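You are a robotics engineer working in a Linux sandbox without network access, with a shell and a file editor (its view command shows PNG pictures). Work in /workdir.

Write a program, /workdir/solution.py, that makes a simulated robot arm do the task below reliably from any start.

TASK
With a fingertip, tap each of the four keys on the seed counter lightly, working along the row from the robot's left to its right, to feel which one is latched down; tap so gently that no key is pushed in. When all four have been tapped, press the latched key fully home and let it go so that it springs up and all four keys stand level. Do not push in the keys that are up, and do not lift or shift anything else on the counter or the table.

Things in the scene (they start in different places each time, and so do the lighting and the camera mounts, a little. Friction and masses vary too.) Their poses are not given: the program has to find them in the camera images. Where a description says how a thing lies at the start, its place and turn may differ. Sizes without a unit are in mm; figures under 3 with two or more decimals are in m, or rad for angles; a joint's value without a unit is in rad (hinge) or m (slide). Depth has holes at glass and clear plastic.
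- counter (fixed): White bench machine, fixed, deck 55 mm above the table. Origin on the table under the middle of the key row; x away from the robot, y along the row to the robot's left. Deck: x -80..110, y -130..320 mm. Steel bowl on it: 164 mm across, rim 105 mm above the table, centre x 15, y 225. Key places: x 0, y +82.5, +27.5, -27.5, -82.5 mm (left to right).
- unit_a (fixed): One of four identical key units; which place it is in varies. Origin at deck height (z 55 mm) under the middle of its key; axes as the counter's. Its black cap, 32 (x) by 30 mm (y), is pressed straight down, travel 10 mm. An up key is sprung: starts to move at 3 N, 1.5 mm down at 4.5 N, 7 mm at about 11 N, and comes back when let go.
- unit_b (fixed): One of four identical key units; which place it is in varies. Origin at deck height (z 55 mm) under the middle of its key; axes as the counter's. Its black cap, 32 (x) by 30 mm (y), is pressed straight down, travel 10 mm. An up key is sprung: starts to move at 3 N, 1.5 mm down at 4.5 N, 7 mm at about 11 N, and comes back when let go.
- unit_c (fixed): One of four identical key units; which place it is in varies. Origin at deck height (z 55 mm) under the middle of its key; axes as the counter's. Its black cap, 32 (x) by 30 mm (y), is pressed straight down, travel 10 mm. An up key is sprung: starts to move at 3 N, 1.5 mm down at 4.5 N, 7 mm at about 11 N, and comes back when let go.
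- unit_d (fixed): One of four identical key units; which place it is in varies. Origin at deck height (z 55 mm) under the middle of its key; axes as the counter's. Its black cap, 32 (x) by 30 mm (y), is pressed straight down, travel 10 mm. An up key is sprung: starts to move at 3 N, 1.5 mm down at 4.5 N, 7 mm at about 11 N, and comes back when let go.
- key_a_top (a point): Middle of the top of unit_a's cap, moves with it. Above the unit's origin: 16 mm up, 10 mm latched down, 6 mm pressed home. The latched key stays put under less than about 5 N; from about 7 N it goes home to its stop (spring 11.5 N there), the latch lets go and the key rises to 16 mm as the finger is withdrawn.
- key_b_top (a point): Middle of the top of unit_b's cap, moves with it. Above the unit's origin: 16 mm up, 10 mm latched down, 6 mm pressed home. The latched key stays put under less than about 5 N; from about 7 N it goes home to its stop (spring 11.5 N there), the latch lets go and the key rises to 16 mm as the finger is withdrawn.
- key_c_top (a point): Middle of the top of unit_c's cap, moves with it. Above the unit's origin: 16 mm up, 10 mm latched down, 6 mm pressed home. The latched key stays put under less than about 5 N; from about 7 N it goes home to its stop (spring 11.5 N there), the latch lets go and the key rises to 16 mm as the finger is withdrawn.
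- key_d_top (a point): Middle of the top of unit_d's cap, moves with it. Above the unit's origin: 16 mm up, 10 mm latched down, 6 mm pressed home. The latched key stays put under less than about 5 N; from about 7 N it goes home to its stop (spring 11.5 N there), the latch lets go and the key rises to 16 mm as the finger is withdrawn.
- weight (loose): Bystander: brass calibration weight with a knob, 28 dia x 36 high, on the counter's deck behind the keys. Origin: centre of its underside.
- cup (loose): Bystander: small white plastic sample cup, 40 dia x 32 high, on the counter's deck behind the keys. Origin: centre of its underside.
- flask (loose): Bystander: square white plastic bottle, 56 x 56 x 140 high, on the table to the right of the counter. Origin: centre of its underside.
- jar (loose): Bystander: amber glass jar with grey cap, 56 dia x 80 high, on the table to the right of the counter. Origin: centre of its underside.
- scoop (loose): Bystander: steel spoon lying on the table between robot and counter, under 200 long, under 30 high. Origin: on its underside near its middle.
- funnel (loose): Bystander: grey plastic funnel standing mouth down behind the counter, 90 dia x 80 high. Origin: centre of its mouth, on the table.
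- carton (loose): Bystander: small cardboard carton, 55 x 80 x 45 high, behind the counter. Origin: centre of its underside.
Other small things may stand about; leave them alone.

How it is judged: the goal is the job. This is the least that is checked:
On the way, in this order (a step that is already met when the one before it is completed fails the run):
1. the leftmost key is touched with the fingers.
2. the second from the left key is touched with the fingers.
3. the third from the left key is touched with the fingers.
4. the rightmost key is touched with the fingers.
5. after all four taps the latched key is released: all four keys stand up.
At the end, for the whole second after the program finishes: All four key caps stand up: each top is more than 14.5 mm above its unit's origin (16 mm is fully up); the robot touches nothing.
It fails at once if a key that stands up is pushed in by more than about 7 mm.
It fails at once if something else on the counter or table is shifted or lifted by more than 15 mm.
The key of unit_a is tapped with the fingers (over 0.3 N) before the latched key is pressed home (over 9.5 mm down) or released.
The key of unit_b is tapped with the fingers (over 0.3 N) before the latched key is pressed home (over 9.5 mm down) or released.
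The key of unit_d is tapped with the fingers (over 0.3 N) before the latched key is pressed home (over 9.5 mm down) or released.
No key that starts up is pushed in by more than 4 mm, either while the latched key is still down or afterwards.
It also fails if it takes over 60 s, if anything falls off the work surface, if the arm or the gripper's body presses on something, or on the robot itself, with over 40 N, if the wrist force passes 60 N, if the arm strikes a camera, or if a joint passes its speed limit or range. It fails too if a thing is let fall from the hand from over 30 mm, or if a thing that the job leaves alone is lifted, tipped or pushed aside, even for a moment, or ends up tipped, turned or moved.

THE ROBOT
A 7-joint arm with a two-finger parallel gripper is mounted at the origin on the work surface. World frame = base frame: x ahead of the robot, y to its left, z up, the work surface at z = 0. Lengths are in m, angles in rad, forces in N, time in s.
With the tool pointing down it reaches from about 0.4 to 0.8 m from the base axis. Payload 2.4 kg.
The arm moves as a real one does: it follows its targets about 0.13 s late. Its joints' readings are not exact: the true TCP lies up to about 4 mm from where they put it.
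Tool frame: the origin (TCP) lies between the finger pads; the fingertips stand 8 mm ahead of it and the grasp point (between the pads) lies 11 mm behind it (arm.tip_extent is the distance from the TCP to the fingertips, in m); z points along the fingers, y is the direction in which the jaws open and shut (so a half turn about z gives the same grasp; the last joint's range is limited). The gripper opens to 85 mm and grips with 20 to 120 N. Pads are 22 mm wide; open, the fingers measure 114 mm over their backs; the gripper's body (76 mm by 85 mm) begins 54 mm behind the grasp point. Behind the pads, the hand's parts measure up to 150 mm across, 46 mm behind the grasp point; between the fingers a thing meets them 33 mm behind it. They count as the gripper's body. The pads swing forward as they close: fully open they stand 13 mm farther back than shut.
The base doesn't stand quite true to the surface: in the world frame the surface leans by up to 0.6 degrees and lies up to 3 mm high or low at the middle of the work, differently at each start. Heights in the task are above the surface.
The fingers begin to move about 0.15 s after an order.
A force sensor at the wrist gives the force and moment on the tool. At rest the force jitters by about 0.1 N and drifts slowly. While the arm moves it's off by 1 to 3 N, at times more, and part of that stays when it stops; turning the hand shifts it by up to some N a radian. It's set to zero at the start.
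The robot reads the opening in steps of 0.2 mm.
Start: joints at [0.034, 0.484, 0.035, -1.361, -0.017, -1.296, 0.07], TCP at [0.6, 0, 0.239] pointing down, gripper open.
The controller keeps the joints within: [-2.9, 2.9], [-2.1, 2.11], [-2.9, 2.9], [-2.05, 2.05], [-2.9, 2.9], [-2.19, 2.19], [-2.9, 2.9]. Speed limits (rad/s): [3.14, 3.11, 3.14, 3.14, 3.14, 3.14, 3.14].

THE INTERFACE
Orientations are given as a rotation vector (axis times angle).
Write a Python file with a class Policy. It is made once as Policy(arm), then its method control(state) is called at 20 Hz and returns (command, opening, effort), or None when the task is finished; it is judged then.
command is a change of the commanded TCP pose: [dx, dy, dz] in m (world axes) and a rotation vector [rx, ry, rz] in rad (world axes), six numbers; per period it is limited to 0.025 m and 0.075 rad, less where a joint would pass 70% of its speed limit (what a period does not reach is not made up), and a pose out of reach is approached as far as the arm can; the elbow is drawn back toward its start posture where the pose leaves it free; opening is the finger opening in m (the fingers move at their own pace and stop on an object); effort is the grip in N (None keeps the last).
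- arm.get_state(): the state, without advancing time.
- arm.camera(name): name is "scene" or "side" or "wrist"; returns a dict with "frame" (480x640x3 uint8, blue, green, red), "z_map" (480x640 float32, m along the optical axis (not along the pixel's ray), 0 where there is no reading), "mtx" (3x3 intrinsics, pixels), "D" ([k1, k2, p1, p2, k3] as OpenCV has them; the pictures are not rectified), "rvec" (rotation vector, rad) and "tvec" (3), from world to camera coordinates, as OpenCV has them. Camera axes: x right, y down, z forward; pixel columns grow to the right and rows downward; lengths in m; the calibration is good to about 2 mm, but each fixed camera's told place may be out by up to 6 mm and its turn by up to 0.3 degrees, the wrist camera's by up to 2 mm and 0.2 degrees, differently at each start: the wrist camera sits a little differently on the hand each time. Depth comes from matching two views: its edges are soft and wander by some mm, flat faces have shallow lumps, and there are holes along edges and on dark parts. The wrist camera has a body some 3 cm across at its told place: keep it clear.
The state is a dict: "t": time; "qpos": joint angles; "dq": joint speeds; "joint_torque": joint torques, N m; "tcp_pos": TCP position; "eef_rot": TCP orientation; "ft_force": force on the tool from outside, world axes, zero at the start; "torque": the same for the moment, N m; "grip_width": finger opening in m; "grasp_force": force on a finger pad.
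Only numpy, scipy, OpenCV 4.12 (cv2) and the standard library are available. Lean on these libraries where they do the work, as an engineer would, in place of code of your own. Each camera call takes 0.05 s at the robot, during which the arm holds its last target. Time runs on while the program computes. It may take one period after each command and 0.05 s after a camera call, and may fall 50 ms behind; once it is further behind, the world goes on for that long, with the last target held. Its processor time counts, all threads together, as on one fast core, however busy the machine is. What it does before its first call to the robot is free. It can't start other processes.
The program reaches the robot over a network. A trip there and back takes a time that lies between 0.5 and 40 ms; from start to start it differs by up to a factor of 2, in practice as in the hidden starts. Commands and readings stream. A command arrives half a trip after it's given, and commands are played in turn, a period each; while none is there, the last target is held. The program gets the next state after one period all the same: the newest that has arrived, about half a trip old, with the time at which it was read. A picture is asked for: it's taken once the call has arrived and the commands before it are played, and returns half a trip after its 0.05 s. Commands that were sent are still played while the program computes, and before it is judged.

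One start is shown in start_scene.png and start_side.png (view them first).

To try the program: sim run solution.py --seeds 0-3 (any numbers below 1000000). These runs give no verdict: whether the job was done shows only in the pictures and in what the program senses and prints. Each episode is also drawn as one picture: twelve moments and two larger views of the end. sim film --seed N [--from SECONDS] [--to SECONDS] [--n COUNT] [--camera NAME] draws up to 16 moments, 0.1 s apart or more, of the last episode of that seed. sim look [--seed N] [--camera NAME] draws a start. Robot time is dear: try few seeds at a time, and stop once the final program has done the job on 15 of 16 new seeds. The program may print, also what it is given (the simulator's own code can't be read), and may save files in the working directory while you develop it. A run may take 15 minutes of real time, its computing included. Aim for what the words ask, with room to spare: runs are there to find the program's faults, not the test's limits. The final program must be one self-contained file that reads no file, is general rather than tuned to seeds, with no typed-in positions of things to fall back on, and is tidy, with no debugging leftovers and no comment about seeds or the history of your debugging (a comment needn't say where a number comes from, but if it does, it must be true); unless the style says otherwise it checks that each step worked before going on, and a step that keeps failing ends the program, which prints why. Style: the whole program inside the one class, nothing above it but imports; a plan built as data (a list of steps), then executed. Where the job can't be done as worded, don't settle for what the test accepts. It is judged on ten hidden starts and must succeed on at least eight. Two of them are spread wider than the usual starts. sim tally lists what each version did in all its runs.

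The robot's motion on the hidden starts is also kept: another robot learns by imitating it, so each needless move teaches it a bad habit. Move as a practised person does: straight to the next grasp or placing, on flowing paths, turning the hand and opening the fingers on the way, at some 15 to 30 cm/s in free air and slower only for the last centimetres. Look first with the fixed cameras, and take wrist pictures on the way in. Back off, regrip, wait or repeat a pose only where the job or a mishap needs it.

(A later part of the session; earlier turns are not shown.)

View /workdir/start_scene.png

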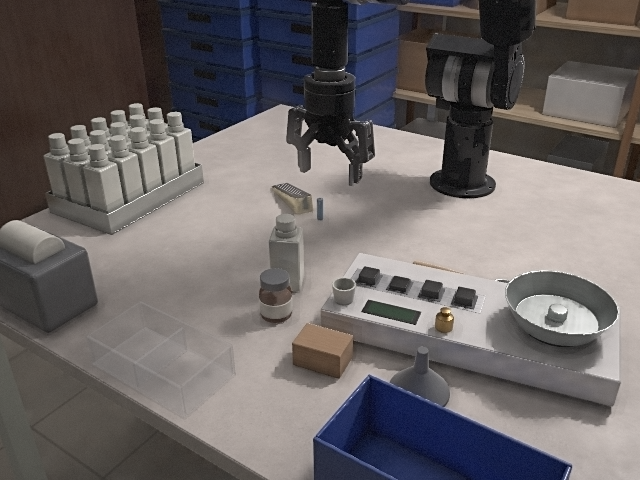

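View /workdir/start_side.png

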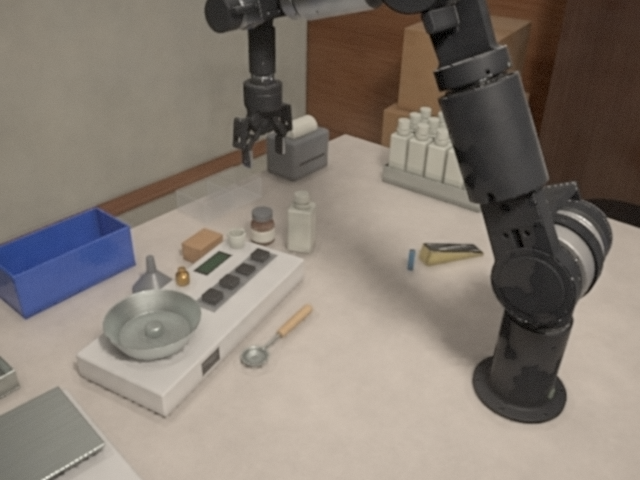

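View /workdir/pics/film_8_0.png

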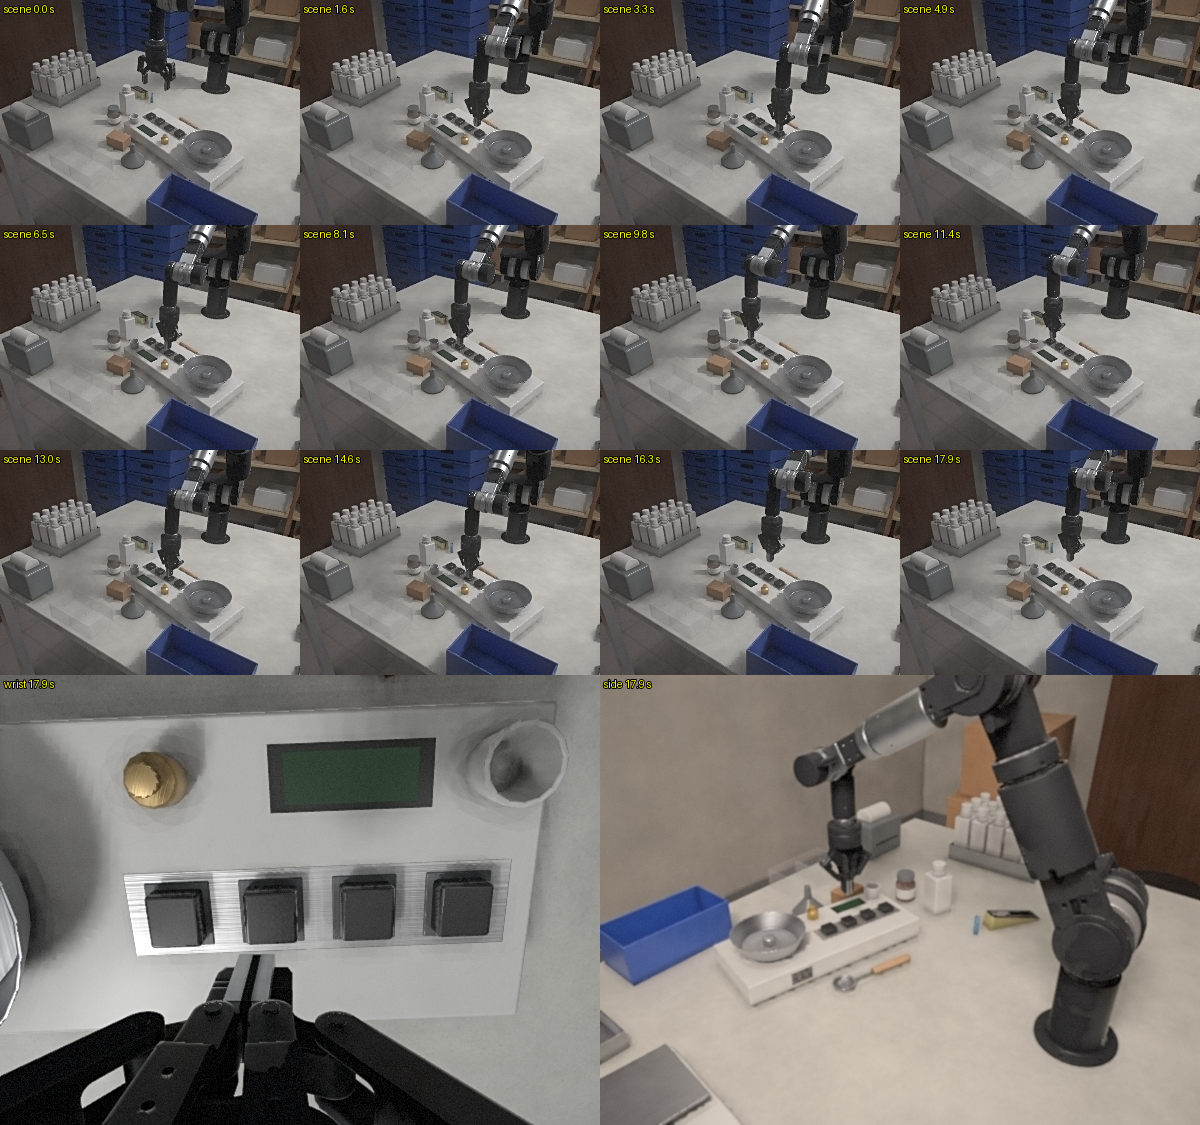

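```bash
cd /workdir; cat > solution.py <<'E'
from collections import deque
from functools import partial

import cv2
import numpy as np
from scipy.interpolate import BPoly
from scipy.spatial.transform import Rotation


class Policy:
    """Tap the seed counter's four keys from left to right, then release the latched one.

    The fixed cameras find the key row and the wrist camera measures its caps. The shut
    fingertips feel the height of each cap, and the one that stands low is pressed home.
    Keys are numbered 0 to 3 from the robot's left. Units: m, rad, N, s.
    """

    # The counter, in its own frame
    KEY_Y = np.array([0.0825, 0.0275, -0.0275, -0.0825])
    CAP_SIZE = np.array([0.032, 0.030])
    DECK = 0.055
    KEY_UP = 0.016          # top of an up key above the deck
    LATCH_DROP = 0.006      # from up to latched
    HOME_DROP = 0.004       # from latched to the stop

    # Motion; a pose is (x, y, z, yaw) of the TCP with the fingers pointing down
    PERIOD = 0.05
    UP = np.array([0.0, 0.0, 1.0, 0.0])
    LAG = 0.19              # from giving a command to reading its effect
    TRAVEL_SPEED = 0.20
    TAP_SPEED = 0.0035
    PRESS_SPEED = 0.008
    VIEW_HEIGHT = 0.08      # fingertips this far above the caps leave them in the wrist camera's view
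    SEEN_MARGIN = 0.004     # doubt in a cap's height before the first touch
    FELT_MARGIN = 0.0015    # and after it

    TOUCH_FORCE = 0.9
    HOME_FORCE = 15.0
    GRIP_FORCE = 40.0
    ATTEMPTS = 3

    def __init__(self, arm):
        self.arm = arm
        self.state = arm.get_state()
        heading = Rotation.from_rotvec(self.state["eef_rot"]).apply([1.0, 0.0, 0.0])
        self.pose = np.r_[self.state["tcp_pos"], np.arctan2(heading[1], heading[0])]  # as commanded
        self.velocity = np.zeros(4)
        self.forces = deque([self.force()], maxlen=12)

        self.centre = self.yaw = None                       # of the key row
        self.row_measured = False
        self.tops = np.full(4, self.DECK + self.KEY_UP)     # cap heights by sight
        self.seen = np.zeros(4, bool)
        self.felt = np.full(4, np.nan)                      # TCP heights at the taps
        self.sight_error = None                             # felt minus seen height
        self.latched = None

        self.commands = self.execute(self.make_plan())

    def control(self, state):
        self.state = state
        self.forces.append(self.force())
        return next(self.commands, None)

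    # ---------------------------------------------------------------- plan

    def make_plan(self):
        """Steps as (name, motion or None, check). A check returns what is wrong, or None."""
        taps = [(f"tap key {key + 1}", partial(self.tap, key), partial(self.check_tap, key))
                for key in range(4)]
        return [
            ("find the key row", None, self.find_row),
            ("come in over the first key", self.come_in, self.check_row),
            *taps,
            ("tell which key is latched", None, self.pick_latched),
            ("release the latched key", self.release, self.check_released),
            ("see that the keys stand level", None, self.check_level),
        ]

    def execute(self, plan):
        for name, motion, check in plan:
            for _ in range(self.ATTEMPTS):
                if motion:
                    yield from motion()
                fault = check()
                if fault is None:
                    break
                print(f"{name}: {fault}")
                if motion:
                    yield from self.rise_and_look()
            else:
                print(f"Stopped: could not {name}: {fault}")
                yield from self.rise()
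                return
        print(f"Done: key {self.latched + 1} from the left was latched and now stands up.")

    # ---------------------------------------------------------------- motions of the steps

    def come_in(self):
        """Head for the first key, shutting and turning the hand; ends still moving down."""
        key = self.touch_pose(0)
        via = key + 0.15 * (self.pose - key)
        via[2:] = key[2] + self.VIEW_HEIGHT, key[3]
        if self.pose[2] < via[2] + 0.03:
            yield from self.glide(via)
        else:
            yield from self.glide(via, self.TRAVEL_SPEED * (key - via) / np.linalg.norm(key - via))

    def tap(self, key):
        """Swing to just above a key and sink until it is felt."""
        margin = self.SEEN_MARGIN if self.sight_error is None else self.FELT_MARGIN
        touch = self.touch_pose(key)
        floor = touch[2] - margin - 0.002 - (0.0 if self.seen[key] else self.LATCH_DROP)
        yield from self.swing(touch + margin * self.UP, self.TAP_SPEED)
        while self.pose[2] > floor:
            free_force = self.free_force()
            if self.force() - free_force > self.TOUCH_FORCE:
                # Take back the target's lead and rest a moment: a touch lasts, a jolt does not.
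                height = self.state["tcp_pos"][2]
                yield self.command(self.pose + 0.8 * self.LAG * self.TAP_SPEED * self.UP)
                force = self.force()
                yield self.command(self.pose)
                if (force + self.force()) / 2 - free_force > self.TOUCH_FORCE:
                    self.felt[key] = height
                    self.sight_error = self.sight_error or 0.0
                    if self.seen[key]:
                        self.sight_error = height - self.tops[key] - self.arm.tip_extent
                    return
            yield self.sink(self.TAP_SPEED)

    def release(self):
        """Press the latched key against its stop, then draw the finger off it."""
        touch = self.touch_pose(self.latched)
        touch[2] = self.felt[self.latched]
        floor = touch[2] - self.HOME_DROP - self.LAG * self.PRESS_SPEED - 0.002
        yield from self.swing(touch + self.FELT_MARGIN * self.UP, self.PRESS_SPEED)
        free_force = self.free_force()
        while self.force() - free_force < self.HOME_FORCE and self.pose[2] > floor:
            yield self.sink(self.PRESS_SPEED)
        yield self.command(self.pose + 0.8 * self.LAG * self.PRESS_SPEED * self.UP)
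        yield self.command(self.pose)
        yield from self.rise()

    def rise(self):
        """Go straight up to the viewing height, unless the hand is there already."""
        gap = self.tops.max() + self.arm.tip_extent + self.VIEW_HEIGHT - self.pose[2]
        if gap > 0.01:
            yield from self.glide(self.pose + gap * self.UP)

    def rise_and_look(self):
        yield from self.rise()
        for _ in range(4):
            yield self.command(self.pose)
        self.measure_row()

    # ---------------------------------------------------------------- checks of the steps

    def find_row(self):
        score, self.centre, self.yaw = self.match_row([self.arm.camera(name) for name in ("scene", "side")])
        if score < 0.35:
            return "the fixed cameras show no row of four keys"
        self.measure_row()
        return None

    def check_row(self):
        """Take another wrist picture in passing if the first did not show the whole row."""
        if not (self.row_measured and self.seen.all()):
            self.measure_row()
        return None if self.row_measured else "the wrist camera does not show the caps"

    def check_tap(self, key):
        return "no key was felt where it was seen" if np.isnan(self.felt[key]) else None

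    def pick_latched(self):
        lowest = int(np.argmin(self.felt))
        others = np.delete(self.felt, lowest)
        if others.min() - self.felt[lowest] < self.LATCH_DROP / 2 or np.ptp(others) > 0.6 * self.LATCH_DROP:
            return f"no single key stands low; felt heights {np.round(self.felt * 1000, 1)} mm"
        self.latched = lowest
        return None

    def check_released(self):
        """Only a key that is seen to be down may be pressed again."""
        cap = self.measure_caps(self.arm.camera("wrist")).get(self.latched)
        return "the key is still down" if cap and not self.stands_up(cap) else None

    def check_level(self):
        caps = self.measure_caps(self.arm.camera("wrist"))
        if self.latched not in caps:
            return "the released key is not in view"
        down = [key + 1 for key, cap in caps.items() if not self.stands_up(cap)]
        return f"keys {down} are down" if down else None

    def stands_up(self, cap):
        return cap["rise"] > self.KEY_UP - self.LATCH_DROP / 2

    # ---------------------------------------------------------------- moving and feeling

    def command(self, pose):
        step = pose - self.pose
        self.pose, self.velocity = pose, step / self.PERIOD
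        return np.r_[step[:3], 0.0, 0.0, step[3]], 0.0, self.GRIP_FORCE

    def sink(self, speed):
        return self.command(self.pose - speed * self.PERIOD * self.UP)

    def glide(self, goal, end_velocity=np.zeros(4), arch=0.0):
        """Follow a quintic Bezier curve that carries on from the present velocity."""
        distance = np.linalg.norm((goal - self.pose)[:3])
        end_speeds = np.linalg.norm(self.velocity[:3]) + np.linalg.norm(end_velocity[:3])
        if end_speeds > self.TRAVEL_SPEED / 2:
            duration = 2 * distance / end_speeds
        else:
            duration = 0.4 + 0.9 * distance / self.TRAVEL_SPEED
        periods = int(np.ceil(max(duration, abs(goal[3] - self.pose[3]) / 0.6, 0.3) / self.PERIOD))
        lead_in, lead_out = (v * periods * self.PERIOD / 5 for v in (self.velocity, end_velocity))
        points = np.array([self.pose, self.pose + lead_in, self.pose + 2 * lead_in + 3 * arch * self.UP,
                           goal - 2 * lead_out, goal - lead_out, goal])
        for pose in BPoly(points[:, None], [0, periods])(np.arange(1, periods + 1)):
            yield self.command(pose)

    def swing(self, goal, sink_speed):
        """Glide down onto goal; from the level of the keys, in an arch that clears them."""
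        on_keys = self.pose[2] < goal[2] + self.VIEW_HEIGHT / 2
        arch = 0.005 + 0.14 * np.linalg.norm((goal - self.pose)[:2]) if on_keys else 0.0
        yield from self.glide(goal, -sink_speed * self.UP, arch)

    def touch_pose(self, key):
        """The pose at which the fingertips are expected to meet the middle of a cap."""
        xy = self.centre + self.axes(self.yaw)[:, 1] * self.KEY_Y[key]
        return np.r_[xy, self.tops[key] + self.arm.tip_extent + (self.sight_error or 0.0), self.yaw]

    def force(self):
        return self.state["ft_force"][2]

    def free_force(self):
        """The sensor's wandering zero, from the readings before the last two."""
        return np.median(list(self.forces)[:-2])

    # ---------------------------------------------------------------- seeing

    @staticmethod
    def axes(yaw):
        return np.array([[np.cos(yaw), -np.sin(yaw)], [np.sin(yaw), np.cos(yaw)]])

    @staticmethod
    def cloud(shot, stride):
        """World points of a picture's depth readings."""
        depth = shot["z_map"][::stride, ::stride]
        v, u = np.nonzero(depth > 0)
        pixels = (np.c_[u, v] * stride).astype(np.float32)[:, None]
        rays = cv2.undistortPoints(pixels, np.asarray(shot["mtx"]), np.asarray(shot["D"]))[:, 0]
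        points = np.c_[rays, np.ones(len(rays))] * depth[v, u][:, None]
        return (points - np.ravel(shot["tvec"])) @ Rotation.from_rotvec(np.ravel(shot["rvec"])).as_matrix()

    def height_map(self, points, corner, shape, cell):
        """Top view of the heights about the deck's level."""
        index = np.floor((points[:, :2] - corner) / cell).astype(int)
        keep = ((index >= 0) & (index < shape)).all(1) & (points[:, 2] < 0.16)
        flat = np.ravel_multi_index(index[keep].T, shape)
        z = np.clip(points[keep, 2] - self.DECK, -0.015, 0.030)
        total, count = (cv2.GaussianBlur(np.bincount(flat, w, np.prod(shape)).reshape(shape), (0, 0), 0.8)
                        for w in (z, np.ones(len(z))))
        return (total / (count + 0.02)).astype(np.float32)

    @staticmethod
    def correlate(heights, caps, mask):
        """Normalised correlation within a mask, damped where the heights are nearly flat."""
        weight = (mask / mask.sum()).astype(np.float32)
        pattern = ((caps - caps[mask].mean()) / caps[mask].std()).astype(np.float32)
        cross = cv2.matchTemplate(heights, pattern * weight, cv2.TM_CCORR)
        mean = cv2.matchTemplate(heights, weight, cv2.TM_CCORR)
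        square = cv2.matchTemplate(heights ** 2, weight, cv2.TM_CCORR)
        return cross / np.sqrt(square - mean ** 2 + 0.002 ** 2)

    def match_row(self, shots):
        """Search the arm's reach for the pattern of four caps: (score, centre, yaw)."""
        cell, corner, shape, half = 0.004, np.array([0.2, -0.6]), (200, 300), 34
        maps = [self.height_map(self.cloud(shot, 1), corner, shape, cell) for shot in shots]
        grid = np.stack(np.mgrid[-half:half + 1, -half:half + 1], -1) * cell
        matches = []
        for yaw in np.radians(np.arange(-60, 61, 4)):
            x, y = np.moveaxis(grid @ self.axes(yaw), -1, 0)
            off_key = abs(y[..., None] - self.KEY_Y).min(-1)
            caps = (abs(x) < self.CAP_SIZE[0] / 2) & (off_key < self.CAP_SIZE[1] / 2)
            mask = (abs(x) < 0.036) & (abs(y) < 0.118)
            score = np.mean([self.correlate(heights, caps, mask) for heights in maps], 0)
            best = np.array(np.unravel_index(score.argmax(), score.shape))
            matches.append((score.max(), corner + (best + half + 0.5) * cell, yaw))
        return max(matches, key=lambda match: match[0])

    def measure_caps(self, shot):
        """The caps that a wrist picture shows near their expected places, by key."""
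        points = self.cloud(shot, 2)
        local = (points[:, :2] - self.centre) @ self.axes(self.yaw)
        near = (abs(local) < [0.05, 0.125]).all(1) & (abs(points[:, 2] - self.DECK - 0.005) < 0.025)
        local, z = local[near], points[near, 2]
        if len(z) < 500:
            return {}
        design = np.c_[local, np.ones(len(z))]
        deck = np.array([0.0, 0.0, np.percentile(z, 35)])
        for band in (0.003, 0.0015):
            flat = abs(z - design @ deck) < band
            deck = np.linalg.lstsq(design[flat], z[flat], rcond=None)[0]
        rise = z - design @ deck

        caps = {}
        for key, y in enumerate(self.KEY_Y):
            middle = np.array([0.0, y])
            for reach in (0.027, 0.022, 0.020):
                on = (abs(local - middle) < reach).all(1) & (rise > 0.006) & (rise < 0.021)
                if on.any():
                    on &= abs(rise - np.median(rise[on])) < 0.002
                if on.sum() < 100:
                    break
                low, high = np.percentile(local[on], [3, 97], axis=0)
                middle = (low + high) / 2
            else:
                caps[key] = dict(xy=self.centre + self.axes(self.yaw) @ middle,
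                                 top=np.median(z[on]), rise=np.median(rise[on]),
                                 whole=(abs(high - low - 0.9 * self.CAP_SIZE) < 0.003).all())
        return caps

    def measure_row(self):
        """Refine the row's place and the caps' heights; a cap not yet seen is taken to be up."""
        caps = self.measure_caps(self.arm.camera("wrist"))
        whole = [key for key, cap in caps.items() if cap["whole"]]
        if len(whole) < 2:
            return
        along, centre = np.polyfit(self.KEY_Y[whole], [caps[key]["xy"] for key in whole], 1)
        if abs(np.linalg.norm(along) - 1) > 0.06:
            return
        self.centre, self.yaw = centre, np.arctan2(-along[0], along[1])
        self.row_measured = True
        for key, cap in caps.items():
            self.tops[key], self.seen[key] = cap["top"], True
        self.tops[~self.seen] = np.mean([cap["top"] - cap["rise"] for cap in caps.values()]) + self.KEY_UP
E
cat > log_tail.py <<'E'


Base = Policy
class Policy(Base):
    def __init__(s, arm):
        s.log=[]; s.shots=[]; s.name=''
        super().__init__(arm)
    def make_plan(s):
        def wrap(n,m):
            def f():
                s.name=n
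                yield from m()
            return f if m else None
        return [(n,wrap(n,m),c) for n,m,c in super().make_plan()]
    def match_row(s,shots):
        s.fixed=shots; r=super().match_row(shots); print('coarse %.2f'%r[0],np.round(r[1]*1e3),round(np.degrees(r[2]))); return r
    def measure_caps(s,shot):
        c=super().measure_caps(shot); s.shots.append(shot)
        print('t %.2f caps'%s.state['t'],{k:(round(float(v['rise'])*1e3,1),int(v['whole'])) for k,v in c.items()}); return c
    def control(s,st):
        r=super().control(st)
        s.log.append((s.name,np.r_[st['t'],s.pose,st['tcp_pos'],st['ft_force'],st['grip_width']]))
        if r is None:
            import pickle
            print('row',np.round(s.centre*1e3),round(np.degrees(s.yaw),1),'felt-seen',np.round((s.felt-s.tops-.008)*1e3,2))
            N=np.array([n for n,_ in s.log]);L=np.array([l for _,l in s.log]);o=[]
            for k in range(4):
                i=np.nonzero(N==f'tap key {k+1}')[0]
                if not len(i): continue
                e=i[-1]+1; f0=np.median(L[e-12:e-3,10]); w=L[e-3:e+5]
                back=int((np.diff(L[i[-1]-len(i)//2:i[-1]+1,3])>0).sum())
                o.append('F%.1f in%.2f n%.1f b%d %.1fs'%(w[:,10].max()-f0,(s.felt[k]-w[:,7].min())*1e3,(L[e-12:e-3,10]-f0).max(),back,len(i)*.05))
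            print(' | '.join(o))
            i=N=='release the latched key'
            if i.any(): print('press depth %.2f F %.1f'%((s.felt[s.latched]-L[i,7].min())*1e3,L[i,10].max()), 'vmax %.2f'%(np.linalg.norm(np.diff(L[:,5:8],axis=0),axis=1)/np.diff(L[:,0]).clip(.05)).max())
            pickle.dump((N,L,s.fixed,s.shots),open('data/r_%d_%d.pkl'%tuple(np.round(s.centre*1e3)),'wb'))
        return r
E
cat solution.py log_tail.py > logged.py; sim run logged.py --seeds 2-5
```

```text
seed 2: ran (12.06 s, 0.18 s of it while the program computed)
  peaks (forces smoothed over 0.04 s; joint_speed as a share of its limit): {'wrist_N': 20.9, 'joint_speed': 0.15}
  printed:
    coarse 0.55 [550.  18.] -12
    t 0.00 caps {0: (15.5, 1), 1: (15.7, 1), 2: (15.4, 1), 3: (9.8, 1)}
    t 10.60 caps {1: (15.6, 1), 2: (15.5, 1), 3: (15.7, 1)}
    t 10.60 caps {1: (15.6, 1), 2: (15.5, 1), 3: (15.8, 1)}
    Done: key 4 from the left was latched and now stands up.
    row [551.  14.] -11.7 felt-seen [1.03 0.68 0.77 0.42]
    F2.6 in0.11 n0.2 b1 2.0s | F2.3 in0.13 n0.2 b1 1.6s | F2.5 in0.20 n0.2 b1 1.5s | F4.5 in0.04 n0.2 b1 1.6s
    press depth 4.12 F 20.7 vmax 0.20
seed 3: ran (12.52 s, 0.18 s of it while the program computed)
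  peaks (forces smoothed over 0.04 s; joint_speed as a share of its limit): {'wrist_N': 27.63, 'joint_speed': 0.15}
  printed:
    coarse 0.65 [522. -90.] 4
    t 0.00 caps {0: (15.5, 1), 1: (15.5, 1), 2: (15.5, 1), 3: (9.6, 1)}
    t 11.05 caps {1: (15.5, 1), 2: (15.7, 1), 3: (15.7, 1)}
    t 11.05 caps {0: (13.6, 0), 1: (15.5, 1), 2: (15.6, 1), 3: (15.7, 1)}
    Done: key 4 from the left was latched and now stands up.
    row [527. -86.] 2.4 felt-seen [-0.85 -0.89 -0.99 -1.26]
    F2.5 in0.16 n0.2 b1 2.5s | F2.5 in0.17 n0.1 b1 1.5s | F2.4 in0.25 n0.3 b1 1.5s | F4.6 in0.21 n0.2 b1 1.6s
    press depth 4.30 F 26.7 vmax 0.21
seed 4: ran (12.47 s, 0.19 s of it while the program computed)
  peaks (forces smoothed over 0.04 s; joint_speed as a share of its limit): {'wrist_N': 18.58, 'joint_speed': 0.15}
  printed:
    coarse 0.67 [566. -34.] -12
    t 0.00 caps {0: (15.4, 1), 1: (15.6, 1), 2: (9.7, 1), 3: (15.5, 1)}
    t 11.03 caps {0: (15.5, 1), 1: (15.6, 1), 2: (15.6, 1), 3: (15.6, 1)}
    t 11.03 caps {0: (15.5, 1), 1: (15.7, 1), 2: (15.6, 1), 3: (15.5, 1)}
    Done: key 3 from the left was latched and now stands up.
    row [570. -33.] -11.9 felt-seen [0.99 0.96 0.81 0.93]
    F2.5 in0.12 n0.2 b1 2.2s | F2.2 in0.08 n0.3 b1 1.6s | F4.1 in0.03 n0.1 b1 1.7s | F2.5 in0.10 n0.2 b1 1.6s
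    press depth 4.03 F 18.2 vmax 0.20
seed 5: ran (13.04 s, 0.2 s of it while the program computed)
  peaks (forces smoothed over 0.04 s; joint_speed as a share of its limit): {'wrist_N': 17.95, 'joint_speed': 0.14}
  printed:
    coarse 0.68 [598.   6.] -8
    t 0.00 caps {0: (9.7, 1), 1: (15.4, 1), 2: (15.5, 1), 3: (15.7, 1)}
    t 11.59 caps {0: (15.6, 1), 1: (15.5, 1), 2: (15.6, 1), 3: (15.6, 1)}
    t 11.59 caps {0: (15.7, 1), 1: (15.5, 1), 2: (15.5, 1), 3: (15.6, 1)}
    Done: key 1 from the left was latched and now stands up.
    row [600.  11.] -6.1 felt-seen [0.7  0.83 0.73 0.46]
    F3.5 in0.03 n0.3 b1 2.2s | F2.7 in0.11 n0.2 b1 1.5s | F2.4 in0.09 n0.2 b1 1.6s | F2.5 in0.09 n0.2 b1 1.6s
    press depth 3.94 F 19.1 vmax 0.27
seed 2 drawn, picture: /workdir/pics/film_12_2.png
seed 3 drawn, picture: /workdir/pics/film_12_3.png
seed 4 drawn, picture: /workdir/pics/film_12_4.png
seed 5 drawn, picture: /workdir/pics/film_12_5.png
4 run
```

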